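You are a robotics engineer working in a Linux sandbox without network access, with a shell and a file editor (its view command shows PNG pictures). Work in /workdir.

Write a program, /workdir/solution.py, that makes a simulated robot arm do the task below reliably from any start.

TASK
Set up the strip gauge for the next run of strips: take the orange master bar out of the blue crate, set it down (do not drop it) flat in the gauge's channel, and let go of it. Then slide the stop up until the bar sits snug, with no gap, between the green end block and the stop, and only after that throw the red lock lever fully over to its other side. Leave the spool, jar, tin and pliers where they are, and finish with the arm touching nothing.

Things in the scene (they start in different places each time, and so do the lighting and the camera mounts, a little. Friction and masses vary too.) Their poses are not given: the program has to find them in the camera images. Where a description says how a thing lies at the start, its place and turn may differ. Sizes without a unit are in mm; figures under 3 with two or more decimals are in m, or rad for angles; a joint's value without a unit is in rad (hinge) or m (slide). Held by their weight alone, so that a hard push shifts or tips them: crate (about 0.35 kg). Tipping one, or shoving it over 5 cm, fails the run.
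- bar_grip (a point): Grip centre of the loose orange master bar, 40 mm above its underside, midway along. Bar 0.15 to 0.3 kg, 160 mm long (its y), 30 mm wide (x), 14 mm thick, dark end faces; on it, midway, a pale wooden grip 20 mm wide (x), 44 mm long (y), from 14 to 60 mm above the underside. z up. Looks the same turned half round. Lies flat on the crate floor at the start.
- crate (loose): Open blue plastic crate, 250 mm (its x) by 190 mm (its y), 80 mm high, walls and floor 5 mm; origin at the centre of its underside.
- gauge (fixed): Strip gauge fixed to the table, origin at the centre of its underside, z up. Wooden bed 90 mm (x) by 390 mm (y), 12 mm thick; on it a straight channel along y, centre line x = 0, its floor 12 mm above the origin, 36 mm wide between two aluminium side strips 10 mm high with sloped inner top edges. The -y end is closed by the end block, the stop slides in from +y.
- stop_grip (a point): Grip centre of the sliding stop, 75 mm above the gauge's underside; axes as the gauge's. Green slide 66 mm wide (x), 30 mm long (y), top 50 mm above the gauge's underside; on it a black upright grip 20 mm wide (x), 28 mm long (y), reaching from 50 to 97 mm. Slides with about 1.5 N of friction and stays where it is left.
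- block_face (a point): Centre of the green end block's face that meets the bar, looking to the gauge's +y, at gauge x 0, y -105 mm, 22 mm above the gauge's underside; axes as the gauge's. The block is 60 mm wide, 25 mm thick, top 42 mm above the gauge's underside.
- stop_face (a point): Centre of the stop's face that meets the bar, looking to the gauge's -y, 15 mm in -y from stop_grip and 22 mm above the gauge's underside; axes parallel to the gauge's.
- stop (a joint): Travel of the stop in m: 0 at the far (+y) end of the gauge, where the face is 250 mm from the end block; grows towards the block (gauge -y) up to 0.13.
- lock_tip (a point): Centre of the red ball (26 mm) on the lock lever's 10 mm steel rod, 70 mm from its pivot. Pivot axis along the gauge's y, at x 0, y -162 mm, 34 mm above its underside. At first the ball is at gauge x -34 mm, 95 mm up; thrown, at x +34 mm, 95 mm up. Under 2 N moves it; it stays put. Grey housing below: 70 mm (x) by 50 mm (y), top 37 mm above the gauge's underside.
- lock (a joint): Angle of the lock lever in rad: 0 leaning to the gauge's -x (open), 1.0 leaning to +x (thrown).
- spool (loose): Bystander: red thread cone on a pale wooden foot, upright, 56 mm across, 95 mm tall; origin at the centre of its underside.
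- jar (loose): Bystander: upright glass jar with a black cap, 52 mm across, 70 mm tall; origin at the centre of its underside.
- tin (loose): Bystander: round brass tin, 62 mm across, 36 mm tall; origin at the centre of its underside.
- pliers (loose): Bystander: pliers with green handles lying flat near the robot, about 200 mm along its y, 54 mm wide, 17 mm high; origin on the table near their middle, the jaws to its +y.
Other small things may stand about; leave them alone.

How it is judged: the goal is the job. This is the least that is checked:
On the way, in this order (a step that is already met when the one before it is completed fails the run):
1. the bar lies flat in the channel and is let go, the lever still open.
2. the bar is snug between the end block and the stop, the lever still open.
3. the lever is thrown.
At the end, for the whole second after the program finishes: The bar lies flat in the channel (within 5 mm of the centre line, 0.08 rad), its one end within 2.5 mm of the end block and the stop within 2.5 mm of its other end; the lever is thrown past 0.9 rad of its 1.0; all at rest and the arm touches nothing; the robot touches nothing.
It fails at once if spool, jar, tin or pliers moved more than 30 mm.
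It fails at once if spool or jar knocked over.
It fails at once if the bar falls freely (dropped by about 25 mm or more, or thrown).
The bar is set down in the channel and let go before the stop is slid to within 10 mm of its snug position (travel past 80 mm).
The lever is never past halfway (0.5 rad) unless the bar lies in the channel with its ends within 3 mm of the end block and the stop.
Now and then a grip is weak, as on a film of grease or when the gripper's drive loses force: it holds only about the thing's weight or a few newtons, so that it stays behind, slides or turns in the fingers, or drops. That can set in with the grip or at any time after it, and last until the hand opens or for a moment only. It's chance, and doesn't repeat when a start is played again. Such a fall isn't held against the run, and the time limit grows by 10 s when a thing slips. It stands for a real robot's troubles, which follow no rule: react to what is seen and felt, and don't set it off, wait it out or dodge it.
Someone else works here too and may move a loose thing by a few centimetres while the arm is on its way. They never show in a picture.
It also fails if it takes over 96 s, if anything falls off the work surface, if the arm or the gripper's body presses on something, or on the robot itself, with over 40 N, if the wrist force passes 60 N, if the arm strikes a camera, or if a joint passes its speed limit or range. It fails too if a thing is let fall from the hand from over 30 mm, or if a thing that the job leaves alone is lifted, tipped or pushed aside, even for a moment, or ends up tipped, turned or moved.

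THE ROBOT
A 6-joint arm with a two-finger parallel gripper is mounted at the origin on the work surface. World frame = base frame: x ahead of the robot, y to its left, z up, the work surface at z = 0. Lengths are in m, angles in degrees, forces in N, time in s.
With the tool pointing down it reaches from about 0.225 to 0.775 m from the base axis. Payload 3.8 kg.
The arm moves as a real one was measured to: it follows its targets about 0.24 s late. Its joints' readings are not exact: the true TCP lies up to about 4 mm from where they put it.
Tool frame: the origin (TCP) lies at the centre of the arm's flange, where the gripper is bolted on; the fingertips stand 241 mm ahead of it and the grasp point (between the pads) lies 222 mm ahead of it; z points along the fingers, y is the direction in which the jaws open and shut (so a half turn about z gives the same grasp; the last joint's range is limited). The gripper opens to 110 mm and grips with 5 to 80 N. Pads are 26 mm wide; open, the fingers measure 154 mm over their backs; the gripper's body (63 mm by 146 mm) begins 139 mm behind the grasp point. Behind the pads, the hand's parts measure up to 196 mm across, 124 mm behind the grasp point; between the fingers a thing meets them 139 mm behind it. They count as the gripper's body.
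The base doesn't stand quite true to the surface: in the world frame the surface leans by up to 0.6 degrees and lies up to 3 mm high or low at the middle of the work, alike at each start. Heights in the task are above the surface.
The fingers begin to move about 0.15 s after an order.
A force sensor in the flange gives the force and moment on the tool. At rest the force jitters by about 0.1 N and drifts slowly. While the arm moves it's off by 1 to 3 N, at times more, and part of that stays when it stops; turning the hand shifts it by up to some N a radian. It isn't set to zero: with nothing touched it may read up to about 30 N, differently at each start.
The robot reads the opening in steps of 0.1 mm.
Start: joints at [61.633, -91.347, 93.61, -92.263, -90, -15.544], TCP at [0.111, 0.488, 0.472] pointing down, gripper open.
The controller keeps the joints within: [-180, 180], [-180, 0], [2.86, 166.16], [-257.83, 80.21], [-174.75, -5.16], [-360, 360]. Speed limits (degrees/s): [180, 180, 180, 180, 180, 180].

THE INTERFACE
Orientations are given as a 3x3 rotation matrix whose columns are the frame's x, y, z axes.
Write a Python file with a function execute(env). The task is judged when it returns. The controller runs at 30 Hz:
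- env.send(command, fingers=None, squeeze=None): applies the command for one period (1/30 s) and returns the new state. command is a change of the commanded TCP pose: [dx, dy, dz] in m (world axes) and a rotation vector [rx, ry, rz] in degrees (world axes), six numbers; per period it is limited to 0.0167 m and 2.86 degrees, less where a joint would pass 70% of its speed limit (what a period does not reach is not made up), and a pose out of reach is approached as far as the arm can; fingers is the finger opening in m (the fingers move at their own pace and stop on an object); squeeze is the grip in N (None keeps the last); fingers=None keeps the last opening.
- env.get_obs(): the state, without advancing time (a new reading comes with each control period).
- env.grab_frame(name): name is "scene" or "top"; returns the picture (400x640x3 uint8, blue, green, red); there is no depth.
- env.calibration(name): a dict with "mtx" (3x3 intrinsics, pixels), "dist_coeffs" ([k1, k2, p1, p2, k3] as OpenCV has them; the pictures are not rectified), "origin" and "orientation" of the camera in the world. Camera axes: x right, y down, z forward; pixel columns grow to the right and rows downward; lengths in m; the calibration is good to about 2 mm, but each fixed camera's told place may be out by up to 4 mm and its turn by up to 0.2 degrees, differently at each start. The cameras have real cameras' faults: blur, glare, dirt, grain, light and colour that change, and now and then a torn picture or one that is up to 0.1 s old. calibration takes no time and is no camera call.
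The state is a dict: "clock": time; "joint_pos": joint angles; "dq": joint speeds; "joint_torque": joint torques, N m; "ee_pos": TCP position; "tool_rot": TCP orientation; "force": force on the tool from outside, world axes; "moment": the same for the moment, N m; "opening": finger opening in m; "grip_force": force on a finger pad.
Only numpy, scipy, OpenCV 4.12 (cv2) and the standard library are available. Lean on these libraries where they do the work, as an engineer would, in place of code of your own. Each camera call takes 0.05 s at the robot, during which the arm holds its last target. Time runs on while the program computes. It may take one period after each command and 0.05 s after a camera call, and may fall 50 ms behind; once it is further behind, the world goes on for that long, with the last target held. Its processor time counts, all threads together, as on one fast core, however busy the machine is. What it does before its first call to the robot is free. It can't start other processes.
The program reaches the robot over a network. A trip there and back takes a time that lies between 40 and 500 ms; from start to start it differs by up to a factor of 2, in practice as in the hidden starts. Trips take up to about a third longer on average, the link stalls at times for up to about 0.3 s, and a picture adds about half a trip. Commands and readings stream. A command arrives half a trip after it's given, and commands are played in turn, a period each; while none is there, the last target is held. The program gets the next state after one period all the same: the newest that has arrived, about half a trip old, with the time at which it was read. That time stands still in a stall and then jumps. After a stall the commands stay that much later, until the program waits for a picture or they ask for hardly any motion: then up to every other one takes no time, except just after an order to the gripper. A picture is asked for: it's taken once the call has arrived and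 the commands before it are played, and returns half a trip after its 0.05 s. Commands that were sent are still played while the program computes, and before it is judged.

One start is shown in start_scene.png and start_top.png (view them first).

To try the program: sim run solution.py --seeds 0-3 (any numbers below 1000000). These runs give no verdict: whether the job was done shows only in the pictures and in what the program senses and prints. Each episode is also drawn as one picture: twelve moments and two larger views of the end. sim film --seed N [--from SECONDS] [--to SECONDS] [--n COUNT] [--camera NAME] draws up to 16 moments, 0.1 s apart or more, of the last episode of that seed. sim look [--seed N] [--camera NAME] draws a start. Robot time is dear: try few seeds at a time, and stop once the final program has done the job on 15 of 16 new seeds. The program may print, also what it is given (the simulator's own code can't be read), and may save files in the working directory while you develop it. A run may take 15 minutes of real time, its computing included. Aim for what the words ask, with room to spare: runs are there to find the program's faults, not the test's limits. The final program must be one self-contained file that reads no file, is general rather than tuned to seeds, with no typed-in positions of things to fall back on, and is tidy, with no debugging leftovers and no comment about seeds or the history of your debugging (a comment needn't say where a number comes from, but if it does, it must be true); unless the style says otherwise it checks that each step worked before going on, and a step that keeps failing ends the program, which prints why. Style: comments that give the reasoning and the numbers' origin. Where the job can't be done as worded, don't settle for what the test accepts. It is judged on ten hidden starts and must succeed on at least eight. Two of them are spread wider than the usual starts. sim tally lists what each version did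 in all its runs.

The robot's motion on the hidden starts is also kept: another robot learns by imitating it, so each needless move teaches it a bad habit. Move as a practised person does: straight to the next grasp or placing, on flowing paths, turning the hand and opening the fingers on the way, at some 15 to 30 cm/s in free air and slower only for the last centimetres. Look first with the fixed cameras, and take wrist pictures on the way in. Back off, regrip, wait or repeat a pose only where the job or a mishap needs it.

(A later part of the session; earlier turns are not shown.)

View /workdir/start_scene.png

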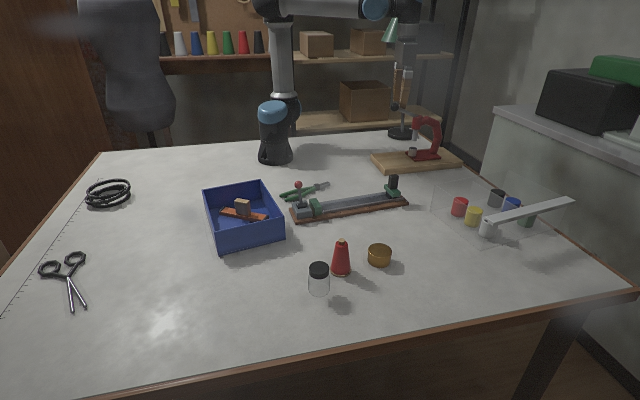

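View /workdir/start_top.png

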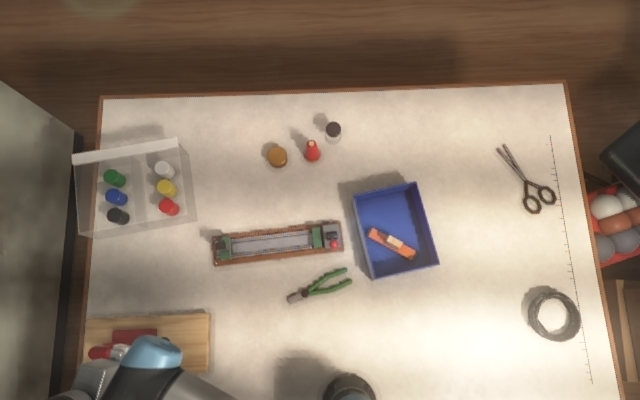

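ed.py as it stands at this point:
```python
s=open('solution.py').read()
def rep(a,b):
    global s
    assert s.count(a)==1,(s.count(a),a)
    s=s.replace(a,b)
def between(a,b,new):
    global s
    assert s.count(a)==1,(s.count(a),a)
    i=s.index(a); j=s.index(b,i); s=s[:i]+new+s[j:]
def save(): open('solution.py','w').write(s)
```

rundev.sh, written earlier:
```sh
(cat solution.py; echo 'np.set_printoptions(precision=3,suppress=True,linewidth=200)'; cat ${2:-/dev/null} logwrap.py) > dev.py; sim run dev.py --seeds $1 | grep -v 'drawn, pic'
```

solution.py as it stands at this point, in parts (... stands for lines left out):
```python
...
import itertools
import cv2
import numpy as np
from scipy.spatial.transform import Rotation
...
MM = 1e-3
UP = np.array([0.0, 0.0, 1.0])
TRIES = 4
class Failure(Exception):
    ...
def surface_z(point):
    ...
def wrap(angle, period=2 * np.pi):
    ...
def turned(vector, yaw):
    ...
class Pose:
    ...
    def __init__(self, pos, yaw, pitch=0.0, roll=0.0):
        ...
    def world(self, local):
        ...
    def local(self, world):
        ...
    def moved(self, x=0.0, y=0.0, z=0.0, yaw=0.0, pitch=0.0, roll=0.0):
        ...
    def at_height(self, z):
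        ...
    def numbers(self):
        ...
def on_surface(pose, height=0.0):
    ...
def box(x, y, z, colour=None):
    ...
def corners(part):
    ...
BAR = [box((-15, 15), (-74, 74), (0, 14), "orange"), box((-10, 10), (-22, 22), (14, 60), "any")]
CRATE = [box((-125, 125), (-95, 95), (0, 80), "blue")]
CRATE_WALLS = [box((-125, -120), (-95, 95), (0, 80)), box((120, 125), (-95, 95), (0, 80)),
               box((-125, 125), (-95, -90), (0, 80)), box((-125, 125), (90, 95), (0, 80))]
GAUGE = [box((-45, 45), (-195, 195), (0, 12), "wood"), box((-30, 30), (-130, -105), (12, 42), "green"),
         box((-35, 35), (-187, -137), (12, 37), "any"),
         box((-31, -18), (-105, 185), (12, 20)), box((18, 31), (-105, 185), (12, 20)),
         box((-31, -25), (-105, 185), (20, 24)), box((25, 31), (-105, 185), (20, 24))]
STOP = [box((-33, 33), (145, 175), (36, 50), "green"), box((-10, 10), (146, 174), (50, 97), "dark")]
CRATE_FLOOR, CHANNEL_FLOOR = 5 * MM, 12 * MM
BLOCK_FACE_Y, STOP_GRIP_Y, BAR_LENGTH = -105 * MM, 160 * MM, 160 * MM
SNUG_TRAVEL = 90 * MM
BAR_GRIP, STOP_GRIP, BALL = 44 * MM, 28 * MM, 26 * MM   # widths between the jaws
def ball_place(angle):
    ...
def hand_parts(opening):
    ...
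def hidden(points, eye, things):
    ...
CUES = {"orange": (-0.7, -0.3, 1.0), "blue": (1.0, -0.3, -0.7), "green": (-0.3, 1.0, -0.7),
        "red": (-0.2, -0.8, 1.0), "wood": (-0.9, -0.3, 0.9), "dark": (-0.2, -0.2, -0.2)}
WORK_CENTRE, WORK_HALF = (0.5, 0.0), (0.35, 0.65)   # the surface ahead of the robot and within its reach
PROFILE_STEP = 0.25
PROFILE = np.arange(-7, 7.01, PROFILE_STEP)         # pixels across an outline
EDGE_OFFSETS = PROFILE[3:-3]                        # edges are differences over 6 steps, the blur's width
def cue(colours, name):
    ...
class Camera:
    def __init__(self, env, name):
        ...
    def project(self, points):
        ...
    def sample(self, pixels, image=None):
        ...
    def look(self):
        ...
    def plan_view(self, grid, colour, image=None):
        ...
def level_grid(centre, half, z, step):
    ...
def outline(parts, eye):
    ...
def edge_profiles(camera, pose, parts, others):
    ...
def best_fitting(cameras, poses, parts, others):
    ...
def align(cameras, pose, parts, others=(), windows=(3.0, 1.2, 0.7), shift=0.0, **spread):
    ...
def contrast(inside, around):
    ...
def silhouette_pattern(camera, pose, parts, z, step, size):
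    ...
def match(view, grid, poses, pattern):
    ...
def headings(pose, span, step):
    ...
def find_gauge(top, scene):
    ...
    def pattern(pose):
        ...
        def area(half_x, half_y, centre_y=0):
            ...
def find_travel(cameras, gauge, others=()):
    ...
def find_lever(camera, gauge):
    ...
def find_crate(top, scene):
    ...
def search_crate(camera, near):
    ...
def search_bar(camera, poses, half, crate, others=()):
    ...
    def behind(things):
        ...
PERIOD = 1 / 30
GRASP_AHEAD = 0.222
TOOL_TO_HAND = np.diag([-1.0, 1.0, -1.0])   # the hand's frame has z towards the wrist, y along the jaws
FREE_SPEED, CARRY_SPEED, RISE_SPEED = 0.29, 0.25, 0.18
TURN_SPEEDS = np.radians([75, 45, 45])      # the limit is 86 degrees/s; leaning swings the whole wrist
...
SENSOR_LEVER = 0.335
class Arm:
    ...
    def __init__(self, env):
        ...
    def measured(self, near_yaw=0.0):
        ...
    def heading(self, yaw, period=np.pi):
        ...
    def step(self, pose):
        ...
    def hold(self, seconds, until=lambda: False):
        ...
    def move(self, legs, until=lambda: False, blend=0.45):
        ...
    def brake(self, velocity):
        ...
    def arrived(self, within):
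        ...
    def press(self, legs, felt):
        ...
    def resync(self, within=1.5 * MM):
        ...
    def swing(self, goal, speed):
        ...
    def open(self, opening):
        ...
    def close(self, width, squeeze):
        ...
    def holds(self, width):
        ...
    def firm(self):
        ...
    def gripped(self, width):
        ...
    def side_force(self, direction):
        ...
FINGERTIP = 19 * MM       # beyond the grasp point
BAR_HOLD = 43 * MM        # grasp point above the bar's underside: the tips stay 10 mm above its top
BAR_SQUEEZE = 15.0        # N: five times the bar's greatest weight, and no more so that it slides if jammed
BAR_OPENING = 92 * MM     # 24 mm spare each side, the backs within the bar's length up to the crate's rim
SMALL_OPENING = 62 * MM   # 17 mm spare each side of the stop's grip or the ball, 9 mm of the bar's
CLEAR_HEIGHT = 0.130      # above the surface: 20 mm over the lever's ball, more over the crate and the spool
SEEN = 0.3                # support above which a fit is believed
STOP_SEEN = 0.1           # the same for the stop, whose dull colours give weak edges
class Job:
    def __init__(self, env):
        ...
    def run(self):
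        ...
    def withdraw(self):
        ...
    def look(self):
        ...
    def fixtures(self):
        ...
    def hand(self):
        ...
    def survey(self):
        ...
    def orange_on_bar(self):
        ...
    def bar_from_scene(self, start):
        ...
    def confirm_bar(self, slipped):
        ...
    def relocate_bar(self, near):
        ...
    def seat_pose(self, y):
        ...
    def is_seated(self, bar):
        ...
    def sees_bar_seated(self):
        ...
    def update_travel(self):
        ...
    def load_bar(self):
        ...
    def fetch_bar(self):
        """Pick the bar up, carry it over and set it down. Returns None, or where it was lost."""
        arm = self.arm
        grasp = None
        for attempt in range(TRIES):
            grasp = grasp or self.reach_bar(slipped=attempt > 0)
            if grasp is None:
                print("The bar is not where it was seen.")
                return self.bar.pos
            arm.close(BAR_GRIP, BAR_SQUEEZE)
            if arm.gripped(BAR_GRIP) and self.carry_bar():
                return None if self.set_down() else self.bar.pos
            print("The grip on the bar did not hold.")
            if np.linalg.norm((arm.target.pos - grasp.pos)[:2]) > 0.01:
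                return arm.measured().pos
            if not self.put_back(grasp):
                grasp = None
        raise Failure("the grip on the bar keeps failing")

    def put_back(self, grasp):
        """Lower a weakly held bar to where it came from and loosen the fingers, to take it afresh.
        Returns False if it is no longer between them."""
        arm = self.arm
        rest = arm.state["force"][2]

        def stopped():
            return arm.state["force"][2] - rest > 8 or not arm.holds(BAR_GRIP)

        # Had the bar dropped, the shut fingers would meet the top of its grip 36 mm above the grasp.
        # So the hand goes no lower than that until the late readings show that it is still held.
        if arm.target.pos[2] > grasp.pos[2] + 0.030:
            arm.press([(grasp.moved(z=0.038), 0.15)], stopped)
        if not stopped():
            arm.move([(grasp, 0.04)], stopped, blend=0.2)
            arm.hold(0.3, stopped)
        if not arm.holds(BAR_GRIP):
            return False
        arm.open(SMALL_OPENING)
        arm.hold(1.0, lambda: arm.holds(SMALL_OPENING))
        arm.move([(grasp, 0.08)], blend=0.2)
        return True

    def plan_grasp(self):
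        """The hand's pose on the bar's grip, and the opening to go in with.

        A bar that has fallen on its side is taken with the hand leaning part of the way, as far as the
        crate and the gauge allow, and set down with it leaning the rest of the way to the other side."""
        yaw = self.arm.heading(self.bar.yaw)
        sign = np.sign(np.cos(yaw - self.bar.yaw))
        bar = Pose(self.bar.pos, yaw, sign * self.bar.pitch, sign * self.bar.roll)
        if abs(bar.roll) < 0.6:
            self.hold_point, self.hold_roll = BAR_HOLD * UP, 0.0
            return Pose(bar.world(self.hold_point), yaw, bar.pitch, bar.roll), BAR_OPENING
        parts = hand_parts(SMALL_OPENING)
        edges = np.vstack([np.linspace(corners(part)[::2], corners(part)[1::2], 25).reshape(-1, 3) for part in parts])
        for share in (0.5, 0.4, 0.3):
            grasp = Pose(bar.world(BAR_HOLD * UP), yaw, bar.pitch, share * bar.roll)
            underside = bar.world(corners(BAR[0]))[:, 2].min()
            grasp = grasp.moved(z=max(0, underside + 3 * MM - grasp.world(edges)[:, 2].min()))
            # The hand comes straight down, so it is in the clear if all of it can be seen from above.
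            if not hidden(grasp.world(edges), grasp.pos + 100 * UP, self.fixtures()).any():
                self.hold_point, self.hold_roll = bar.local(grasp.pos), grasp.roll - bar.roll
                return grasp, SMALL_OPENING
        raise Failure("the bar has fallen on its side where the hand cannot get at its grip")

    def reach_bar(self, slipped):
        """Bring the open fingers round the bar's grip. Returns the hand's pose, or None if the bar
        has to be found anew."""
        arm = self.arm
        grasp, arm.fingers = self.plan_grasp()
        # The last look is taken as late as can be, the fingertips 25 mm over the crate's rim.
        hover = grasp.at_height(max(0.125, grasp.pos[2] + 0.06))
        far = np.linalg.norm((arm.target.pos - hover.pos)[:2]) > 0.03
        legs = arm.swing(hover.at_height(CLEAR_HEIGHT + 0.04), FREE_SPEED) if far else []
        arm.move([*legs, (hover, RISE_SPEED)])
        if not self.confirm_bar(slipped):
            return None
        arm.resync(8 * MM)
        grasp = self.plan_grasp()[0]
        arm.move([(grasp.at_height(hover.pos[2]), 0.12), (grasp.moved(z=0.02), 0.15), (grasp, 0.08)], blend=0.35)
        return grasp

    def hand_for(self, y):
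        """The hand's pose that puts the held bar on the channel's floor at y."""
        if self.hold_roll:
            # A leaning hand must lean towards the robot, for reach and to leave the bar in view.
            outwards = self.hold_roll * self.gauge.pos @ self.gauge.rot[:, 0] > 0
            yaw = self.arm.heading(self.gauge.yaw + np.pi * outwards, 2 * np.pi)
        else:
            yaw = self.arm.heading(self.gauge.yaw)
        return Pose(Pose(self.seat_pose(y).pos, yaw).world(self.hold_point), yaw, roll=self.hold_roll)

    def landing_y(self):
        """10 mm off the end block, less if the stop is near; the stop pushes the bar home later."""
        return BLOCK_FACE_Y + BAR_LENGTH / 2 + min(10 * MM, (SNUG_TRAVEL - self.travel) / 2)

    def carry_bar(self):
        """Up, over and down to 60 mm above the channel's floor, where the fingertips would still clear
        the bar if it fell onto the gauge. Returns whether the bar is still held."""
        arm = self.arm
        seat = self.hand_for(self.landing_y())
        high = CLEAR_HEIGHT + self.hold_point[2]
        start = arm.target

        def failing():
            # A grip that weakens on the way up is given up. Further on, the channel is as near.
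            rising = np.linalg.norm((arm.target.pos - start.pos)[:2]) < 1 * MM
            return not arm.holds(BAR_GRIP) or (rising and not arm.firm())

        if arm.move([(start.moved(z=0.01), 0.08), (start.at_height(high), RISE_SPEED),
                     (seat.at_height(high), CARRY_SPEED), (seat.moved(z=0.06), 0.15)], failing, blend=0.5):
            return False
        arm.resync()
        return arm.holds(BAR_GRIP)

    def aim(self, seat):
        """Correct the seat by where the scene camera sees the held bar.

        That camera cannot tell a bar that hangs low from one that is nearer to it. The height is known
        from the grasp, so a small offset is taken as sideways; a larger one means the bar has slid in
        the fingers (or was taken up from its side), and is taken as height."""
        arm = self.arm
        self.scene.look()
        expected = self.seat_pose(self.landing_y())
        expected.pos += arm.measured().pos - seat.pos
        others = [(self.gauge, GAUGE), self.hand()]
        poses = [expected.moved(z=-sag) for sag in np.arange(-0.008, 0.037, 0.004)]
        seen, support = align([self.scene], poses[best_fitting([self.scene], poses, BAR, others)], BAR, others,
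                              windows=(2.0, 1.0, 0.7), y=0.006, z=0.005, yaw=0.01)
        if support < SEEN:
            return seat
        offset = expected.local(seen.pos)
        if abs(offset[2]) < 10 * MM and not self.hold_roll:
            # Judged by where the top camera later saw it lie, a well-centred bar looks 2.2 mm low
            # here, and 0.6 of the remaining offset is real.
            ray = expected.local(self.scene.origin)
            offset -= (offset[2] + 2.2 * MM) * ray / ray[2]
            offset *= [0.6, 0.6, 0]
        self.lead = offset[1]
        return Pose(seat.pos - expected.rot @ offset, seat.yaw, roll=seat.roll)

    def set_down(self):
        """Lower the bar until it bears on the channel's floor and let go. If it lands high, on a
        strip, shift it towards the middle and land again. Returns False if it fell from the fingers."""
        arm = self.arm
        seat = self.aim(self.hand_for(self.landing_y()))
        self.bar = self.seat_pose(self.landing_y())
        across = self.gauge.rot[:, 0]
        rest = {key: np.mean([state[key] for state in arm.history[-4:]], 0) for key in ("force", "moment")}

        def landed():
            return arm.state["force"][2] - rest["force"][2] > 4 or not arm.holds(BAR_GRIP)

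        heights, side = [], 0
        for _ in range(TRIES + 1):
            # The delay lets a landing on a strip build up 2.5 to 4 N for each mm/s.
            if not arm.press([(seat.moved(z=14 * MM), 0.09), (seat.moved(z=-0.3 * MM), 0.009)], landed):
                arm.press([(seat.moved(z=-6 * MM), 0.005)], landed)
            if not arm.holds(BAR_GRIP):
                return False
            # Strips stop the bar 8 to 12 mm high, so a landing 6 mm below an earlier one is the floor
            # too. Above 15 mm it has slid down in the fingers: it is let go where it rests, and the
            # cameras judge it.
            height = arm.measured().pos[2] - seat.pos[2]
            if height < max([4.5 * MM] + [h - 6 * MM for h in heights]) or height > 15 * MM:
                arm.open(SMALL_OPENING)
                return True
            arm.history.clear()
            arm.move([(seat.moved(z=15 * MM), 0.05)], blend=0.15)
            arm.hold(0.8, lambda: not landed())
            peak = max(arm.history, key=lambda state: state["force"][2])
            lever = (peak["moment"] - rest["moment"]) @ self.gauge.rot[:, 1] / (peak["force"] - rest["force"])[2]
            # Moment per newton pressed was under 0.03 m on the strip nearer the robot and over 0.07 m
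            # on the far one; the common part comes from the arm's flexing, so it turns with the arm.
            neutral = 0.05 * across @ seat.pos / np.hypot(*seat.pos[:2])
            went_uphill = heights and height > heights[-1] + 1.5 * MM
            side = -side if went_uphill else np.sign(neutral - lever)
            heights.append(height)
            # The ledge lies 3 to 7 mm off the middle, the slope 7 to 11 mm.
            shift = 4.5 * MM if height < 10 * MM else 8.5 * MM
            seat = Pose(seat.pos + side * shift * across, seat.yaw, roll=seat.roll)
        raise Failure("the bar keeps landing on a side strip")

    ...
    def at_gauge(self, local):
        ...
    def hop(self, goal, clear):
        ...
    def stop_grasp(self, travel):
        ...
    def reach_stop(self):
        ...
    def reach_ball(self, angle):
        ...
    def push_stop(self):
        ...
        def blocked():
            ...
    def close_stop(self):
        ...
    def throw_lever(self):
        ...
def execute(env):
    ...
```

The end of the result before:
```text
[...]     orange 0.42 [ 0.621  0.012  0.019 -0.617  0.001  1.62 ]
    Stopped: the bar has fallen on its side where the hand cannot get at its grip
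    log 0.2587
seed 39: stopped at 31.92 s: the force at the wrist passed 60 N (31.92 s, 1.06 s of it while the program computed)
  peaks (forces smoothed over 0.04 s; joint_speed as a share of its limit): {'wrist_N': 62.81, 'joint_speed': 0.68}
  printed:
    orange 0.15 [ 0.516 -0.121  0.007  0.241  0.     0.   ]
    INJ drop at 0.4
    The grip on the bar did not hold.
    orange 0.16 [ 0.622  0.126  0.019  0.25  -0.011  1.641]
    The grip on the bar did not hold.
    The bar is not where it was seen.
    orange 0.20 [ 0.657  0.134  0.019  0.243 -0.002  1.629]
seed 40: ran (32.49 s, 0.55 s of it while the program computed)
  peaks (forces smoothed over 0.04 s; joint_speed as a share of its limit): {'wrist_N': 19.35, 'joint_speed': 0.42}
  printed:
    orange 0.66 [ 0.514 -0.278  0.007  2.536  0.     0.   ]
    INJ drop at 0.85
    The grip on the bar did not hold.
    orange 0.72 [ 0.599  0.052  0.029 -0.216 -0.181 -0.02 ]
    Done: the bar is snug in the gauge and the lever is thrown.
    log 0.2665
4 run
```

```bash
cd /workdir; python3 pl.py 0.2725 500 900; ls -t pics | head -6; sim film --seed 37 --from 6 --to 24.7 --n 16;  sim film --seed 39 --from 15 --to 31.9 --n 16
```

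View /workdir/p.png

```text
film_50_40.png
film_50_39.png
film_50_38.png
film_50_37.png
film_46_23.png
film_46_22.png
picture: /workdir/pics/part_2_37.png
picture: /workdir/pics/part_3_39.png
```

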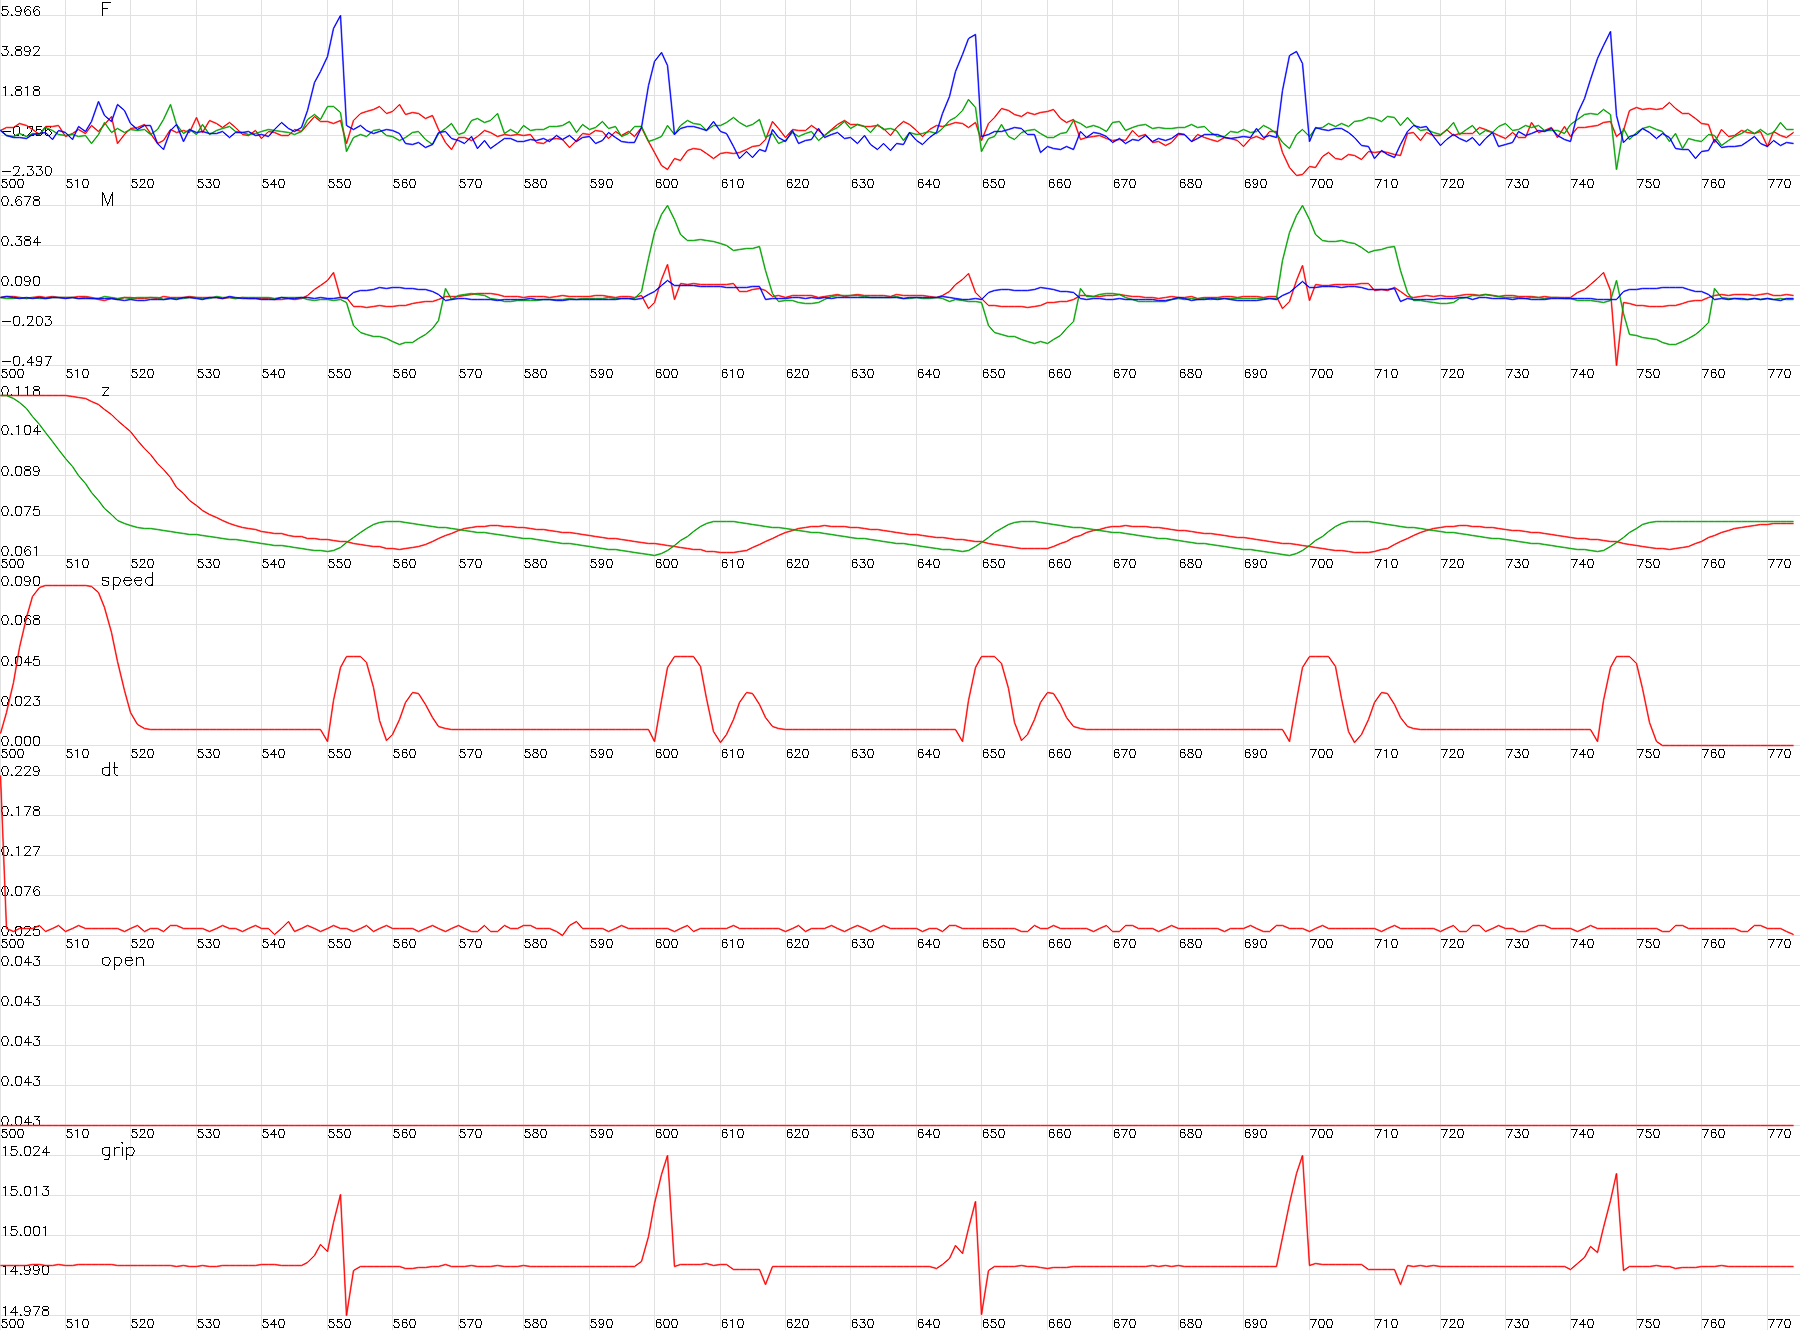

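View /workdir/pics/part_2_37.png

View /workdir/pics/film_50_37.png

View /workdir/pics/film_50_39.png

View /workdir/pics/film_50_38.png

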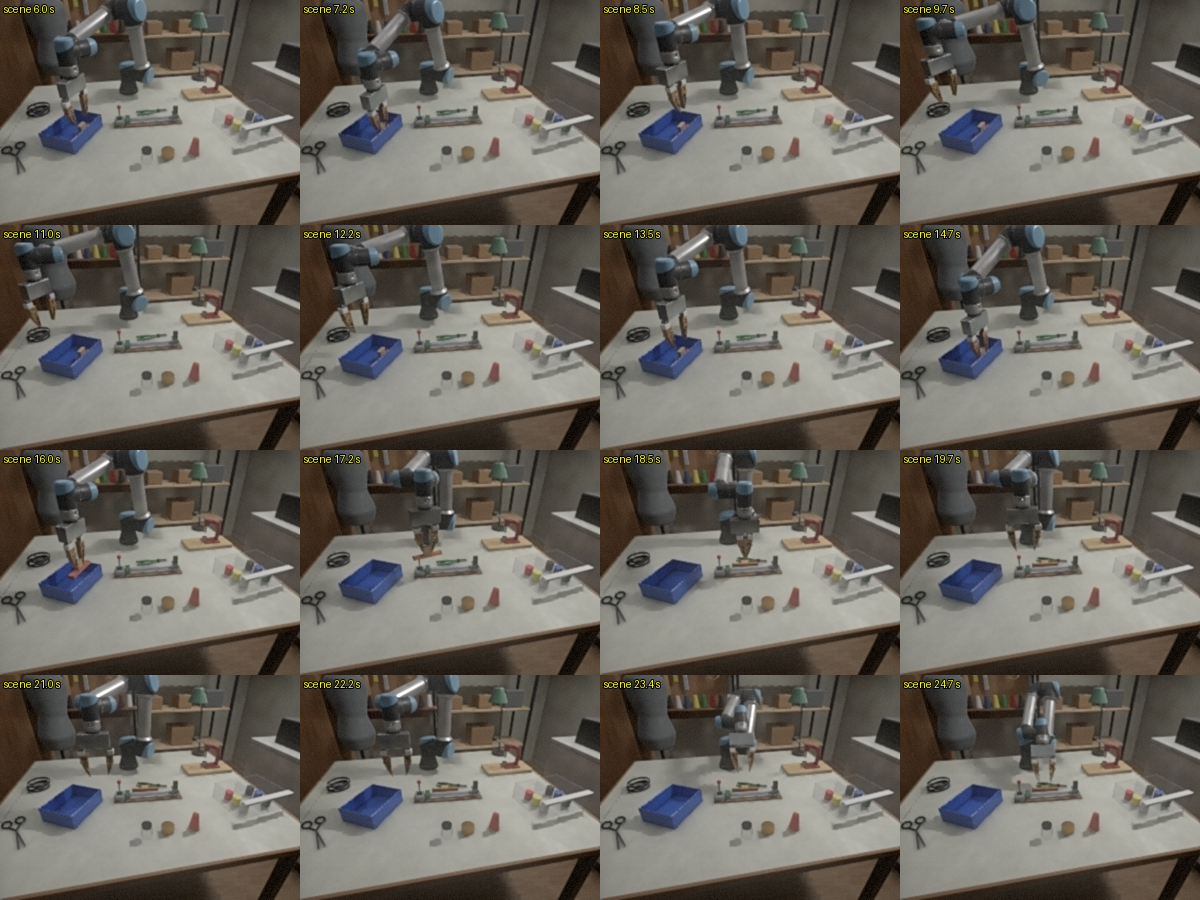

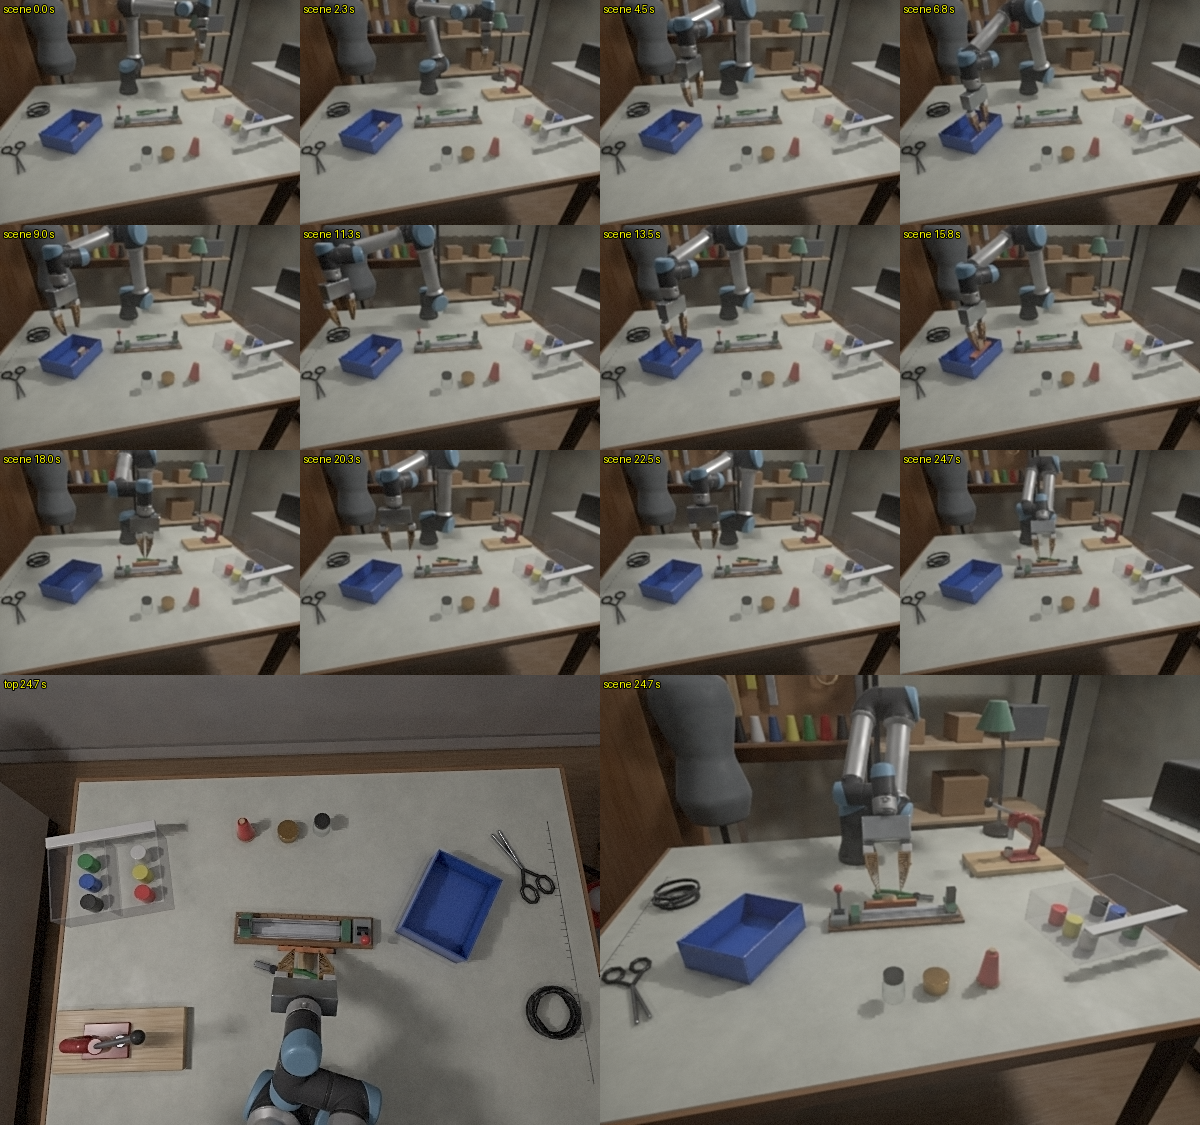

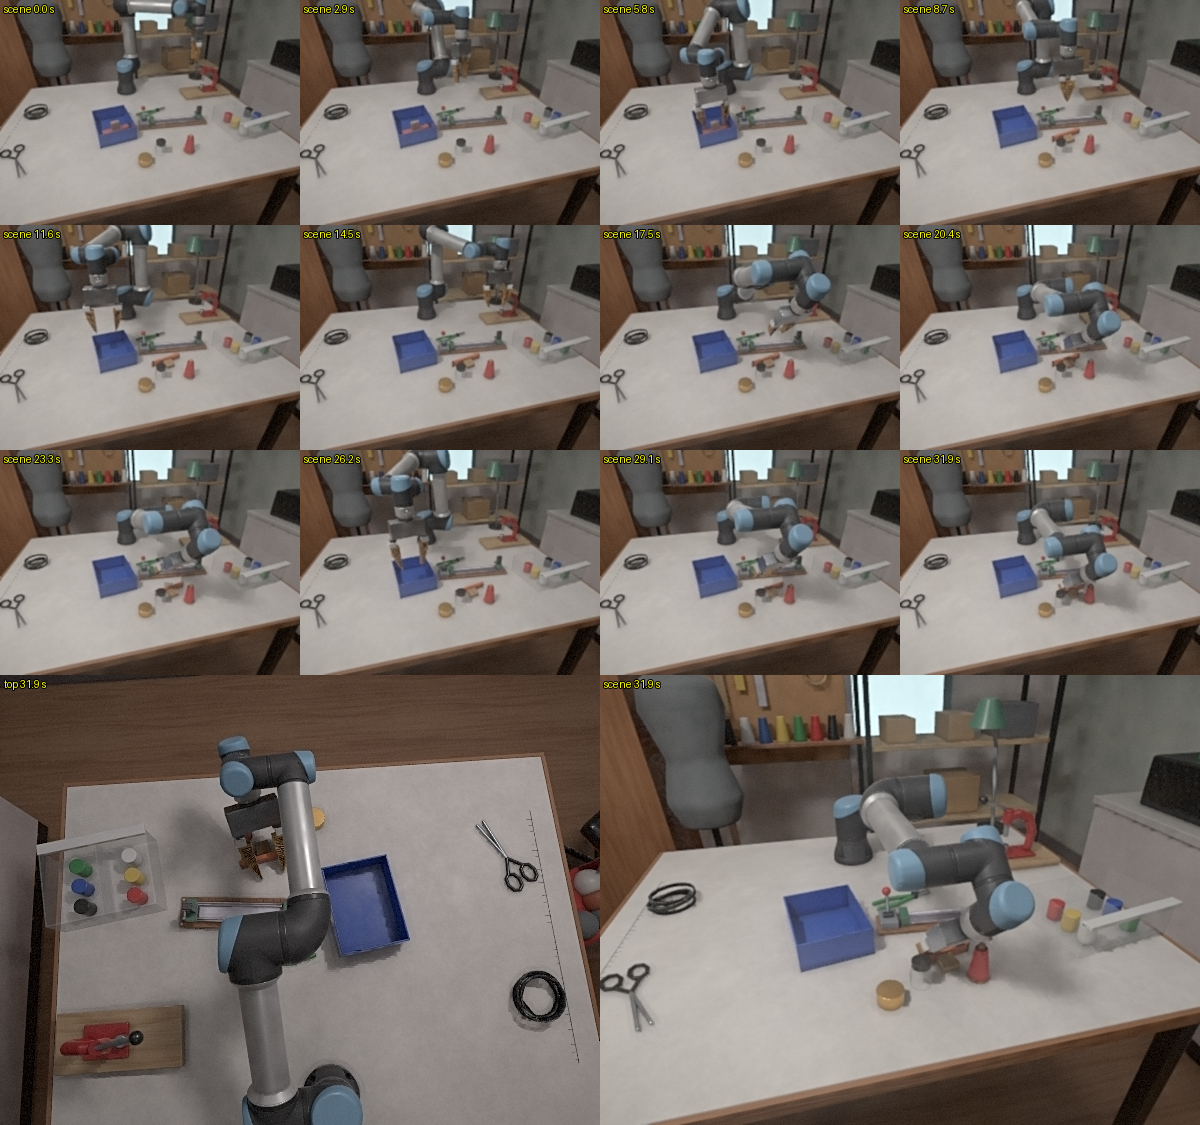

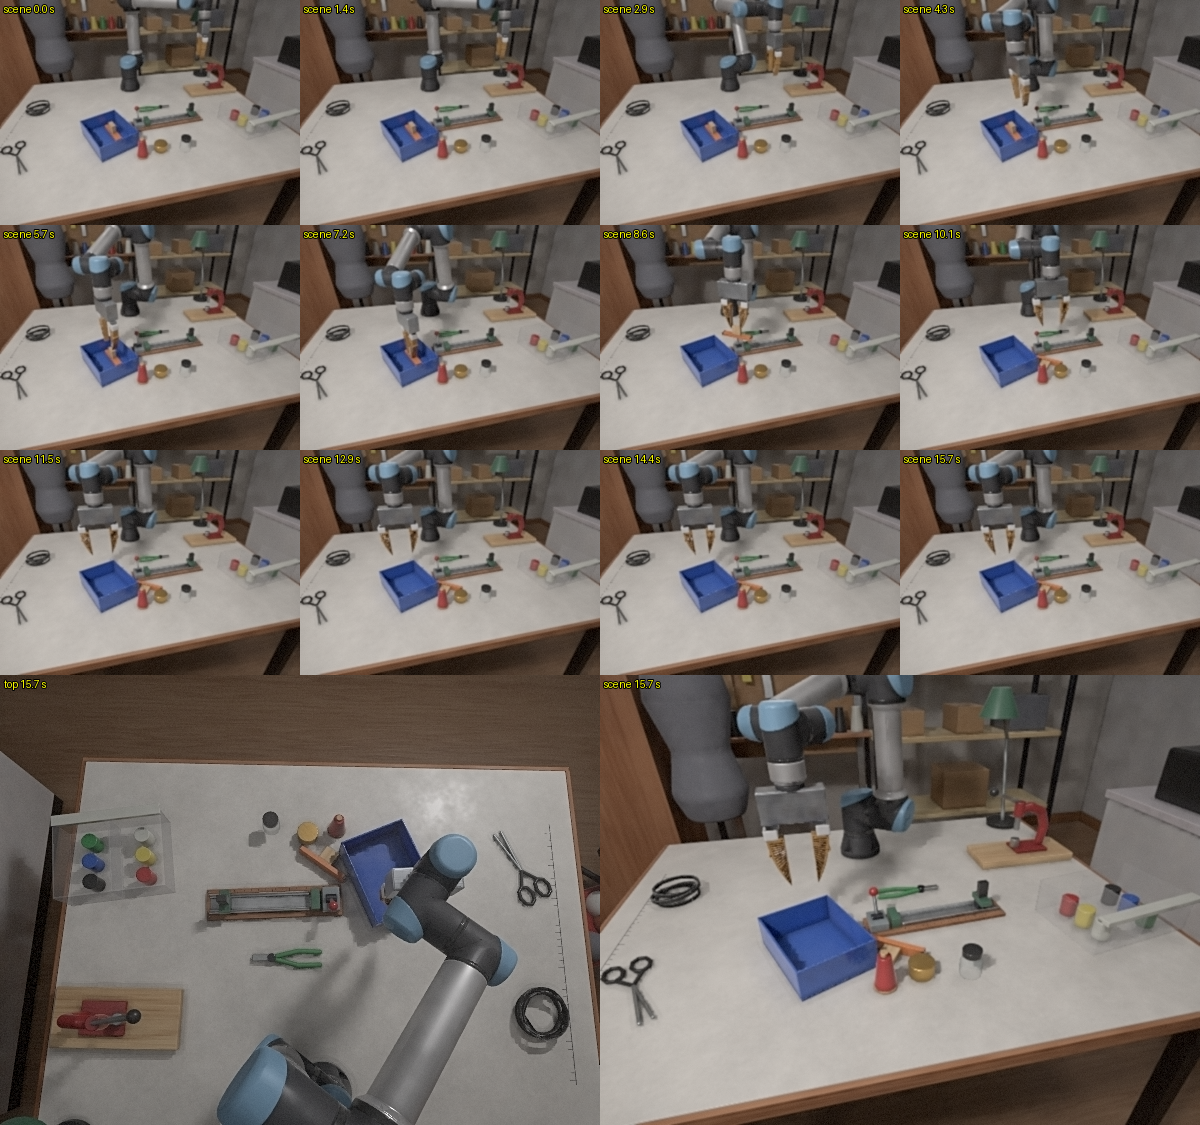

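```bash
cd /workdir; python3 - <<'E'
from ed import *
between('    def plan_grasp','    def reach_bar','''    def has_room(self, hand):
        """Whether a leaning hand can come straight down to a pose."""
        # The wrist's centre is 0.304 m behind the grasp point. Nearer the base the folded arm was found
        # to meet itself (at 0.24 m), and further out to fall short (at 0.9 m).
        if not 0.29 < np.hypot(*hand.world(0.304 * UP)[:2]) < 0.86:
            return False
        edges = hand.world(np.vstack([np.linspace(corners(part)[::2], corners(part)[1::2], 25).reshape(-1, 3)
                                      for part in hand_parts(SMALL_OPENING)]))
        if hidden(edges, hand.pos + 100 * UP, self.fixtures()).any():
            return False
        # Other things, up to the spool's 95 mm: a point may be inside one if neither camera saw the
        # bare white surface through it at the start.
        swept = np.vstack([edges + rise * UP for rise in np.arange(0, 0.08, 0.01)])
        swept = swept[swept[:, 2] < 0.1]
        taken = ~hidden(swept, self.top.origin, [(self.crate, CRATE), (self.gauge, GAUGE)])
        for camera in self.cameras:
            colours = camera.sample(camera.project(swept[None]), camera.first_image)[0]
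            taken &= (colours.min(1) < 0.45) | (np.ptp(colours, axis=1) > 0.25)
        return taken.sum() < 5

    def plan_grasp(self):
        """The hand's pose on the bar's grip, and the opening to go in with.

        A bar that has fallen on its side is taken with the hand leaning part of the way, as far as
        there is room, and set down with it leaning the rest of the way to the other side."""
        yaw = self.arm.heading(self.bar.yaw)
        sign = np.sign(np.cos(yaw - self.bar.yaw))
        bar = Pose(self.bar.pos, yaw, sign * self.bar.pitch, sign * self.bar.roll)
        if abs(bar.roll) < 0.6:
            self.hold_point, self.hold_roll = BAR_HOLD * UP, 0.0
            return Pose(bar.world(self.hold_point), yaw, bar.pitch, bar.roll), BAR_OPENING
        underside = bar.world(corners(BAR[0]))[:, 2].min()
        for share in (0.5, 0.4, 0.3):
            grasp = Pose(bar.world(BAR_HOLD * UP), yaw, bar.pitch, share * bar.roll)
            lowest = grasp.world(corners(hand_parts(BAR_GRIP)[0]))[:, 2].min()
            grasp = grasp.moved(z=max(0, underside + 3 * MM - lowest))
            self.hold_point, self.hold_roll = bar.local(grasp.pos), grasp.roll - bar.roll
            if self.has_room(grasp) and self.hand_at_seat():
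                return grasp, SMALL_OPENING
        raise Failure("the bar has fallen on its side where the hand has no room to set it upright")

''')
between('    def hand_for','    def carry_bar','''    def landing(self):
        """Where the bar is set down: 10 mm off the end block, less if the stop is near. The stop
        pushes it home later."""
        return self.seat_pose(BLOCK_FACE_Y + BAR_LENGTH / 2 + min(10 * MM, (SNUG_TRAVEL - self.travel) / 2))

    def hand_at_seat(self):
        """The hand's pose that puts the held bar at its landing, or None if there is no room."""
        def hand(yaw):
            return Pose(Pose(self.landing().pos, yaw).world(self.hold_point), yaw, roll=self.hold_roll)

        if not self.hold_roll:
            return hand(self.arm.heading(self.gauge.yaw))
        # Leaning towards the robot is better, as it leaves the bar in the scene camera's view.
        hands = [hand(self.arm.heading(self.gauge.yaw + turn, 2 * np.pi)) for turn in (0, np.pi)]
        return next(filter(self.has_room, sorted(hands, key=lambda pose: pose.rot[:, 2] @ pose.pos)), None)

''')
s_=None
import ed
ed.s=ed.s.replace("self.hand_for(self.landing_y())","self.hand_at_seat()").replace("self.seat_pose(self.landing_y())","self.landing()")
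rep('''            if np.linalg.norm((arm.target.pos - grasp.pos)[:2]) > 0.01:
                return arm.measured().pos
''','''            if np.linalg.norm((arm.measured().pos - grasp.pos)[:2]) > 0.01:
                return arm.measured().pos
''')
rep('''        if arm.target.pos[2] > grasp.pos[2] + 0.030:
''','''        if not stopped() and arm.target.pos[2] > grasp.pos[2] + 0.030:
''')
between('''        def landed():''','''        raise Failure("the bar keeps landing''','''        heights, shift, contact = [], 0.0, 4.0   # contact: N, above the sensor's error in motion

        def landed():
            return arm.state["force"][2] - rest["force"][2] > contact or not arm.holds(BAR_GRIP)

        for _ in range(TRIES + 2):
            # The delay lets a landing on a strip build up 2.5 to 4 N for each mm/s.
            if not arm.press([(seat.moved(z=14 * MM), 0.09), (seat.moved(z=-0.3 * MM), 0.009)], landed):
                arm.press([(seat.moved(z=-6 * MM), 0.005)], landed)
            if not arm.holds(BAR_GRIP):
                return False
            # Strips stop the bar 8 to 12 mm high, so a landing 6 mm below an earlier one is the floor
            # too. Above 15 mm it has slid down in the fingers: it is let go where it rests, and the
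            # cameras judge it.
            height = arm.measured().pos[2] - seat.pos[2]
            if height < max([4.5 * MM] + [h - 6 * MM for h in heights]) or height > 15 * MM:
                arm.open(SMALL_OPENING)
                return True
            arm.history.clear()
            arm.move([(seat.moved(z=15 * MM), 0.05)], blend=0.15)
            arm.hold(0.8, lambda: not landed())
            peak = max(arm.history, key=lambda state: state["force"][2])
            pressed = max((peak["force"] - rest["force"])[2], contact)
            # Moment per newton pressed was under 0.03 m on the strip nearer the robot and over 0.07 m
            # on the far one; the common part comes from the arm's flexing, so it turns with the arm.
            lever = (peak["moment"] - rest["moment"]) @ self.gauge.rot[:, 1] / pressed
            side = np.sign(0.05 * across @ seat.pos / np.hypot(*seat.pos[:2]) - lever)
            if heights and height > heights[-1] + 1.5 * MM:
                side = -np.sign(shift)   # the last shift led uphill
            if side * shift < 0 and height < 10 * MM:
                shift = -shift / 2       # from one ledge to the other: the middle lies between
            elif pressed < 8 and height < 10 * MM:
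                shift = side * 2 * MM    # it only brushed the ledge's edge
            else:                        # the ledge lies 3 to 7 mm off the middle, the slope 7 to 11 mm
                shift = side * (4.5 * MM if height < 10 * MM else 8.5 * MM)
            if pressed < 8:
                contact = 8.0            # so that another brush does not stop it
            heights.append(height)
            seat = Pose(seat.pos + shift * across, seat.yaw, roll=seat.roll)
''')
rep('''for key in ("force", "moment")}

''','''for key in ("force", "moment")}
''')
save()
E
awk 'length>120{print FILENAME": "FNR": "length}' solution.py
for s in 22-23 37 39; do bash rundev.sh $s inj_drop.py; done
```

```text
seed 22: ran (20.63 s, 0.62 s of it while the program computed)
  peaks (forces smoothed over 0.04 s; joint_speed as a share of its limit): {'wrist_N': 3.67, 'joint_speed': 0.35}
  printed:
    orange 0.65 [ 0.548 -0.316  0.007  2.045  0.     0.   ]
    INJ drop at 0.6
    The grip on the bar did not hold.
    The grip on the bar did not hold.
    orange 0.58 [ 0.659 -0.018  0.02  -0.865 -0.005  1.63 ]
    Stopped: the bar has fallen on its side where the hand has no room to set it upright
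    log 0.2555
seed 23: ran (34.24 s, 0.58 s of it while the program computed)
  peaks (forces smoothed over 0.04 s; joint_speed as a share of its limit): {'wrist_N': 21.11, 'joint_speed': 0.34}
  printed:
    orange 0.53 [ 0.535 -0.286  0.007  4.071  0.     0.   ]
    INJ drop at 0.85
    The grip on the bar did not hold.
    orange 0.74 [ 0.616  0.114  0.032 -0.078 -0.216  0.058]
    Done: the bar is snug in the gauge and the lever is thrown.
    log 0.2725
2 run
seed 37: ran (16.94 s, 0.57 s of it while the program computed)
  peaks (forces smoothed over 0.04 s; joint_speed as a share of its limit): {'wrist_N': 3.46, 'joint_speed': 0.42}
  printed:
    orange 0.63 [ 0.507 -0.293  0.007  1.126  0.     0.   ]
    INJ drop at 0.97
    The grip on the bar did not hold.
    orange 0.62 [ 0.441  0.059  0.039  3.053 -0.011  1.98 ]
    Stopped: the bar has fallen on its side where the hand has no room to set it upright
    log 0.2575
1 run
seed 39: ran (18.58 s, 0.97 s of it while the program computed)
  peaks (forces smoothed over 0.04 s; joint_speed as a share of its limit): {'wrist_N': 4.34, 'joint_speed': 0.26}
  printed:
    orange 0.15 [ 0.516 -0.121  0.007  0.241  0.     0.   ]
    INJ drop at 0.4
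    The grip on the bar did not hold.
    orange 0.17 [0.625 0.124 0.02  0.273 0.002 1.639]
    Stopped: the bar has fallen on its side where the hand has no room to set it upright
    log 0.2664
1 run
```

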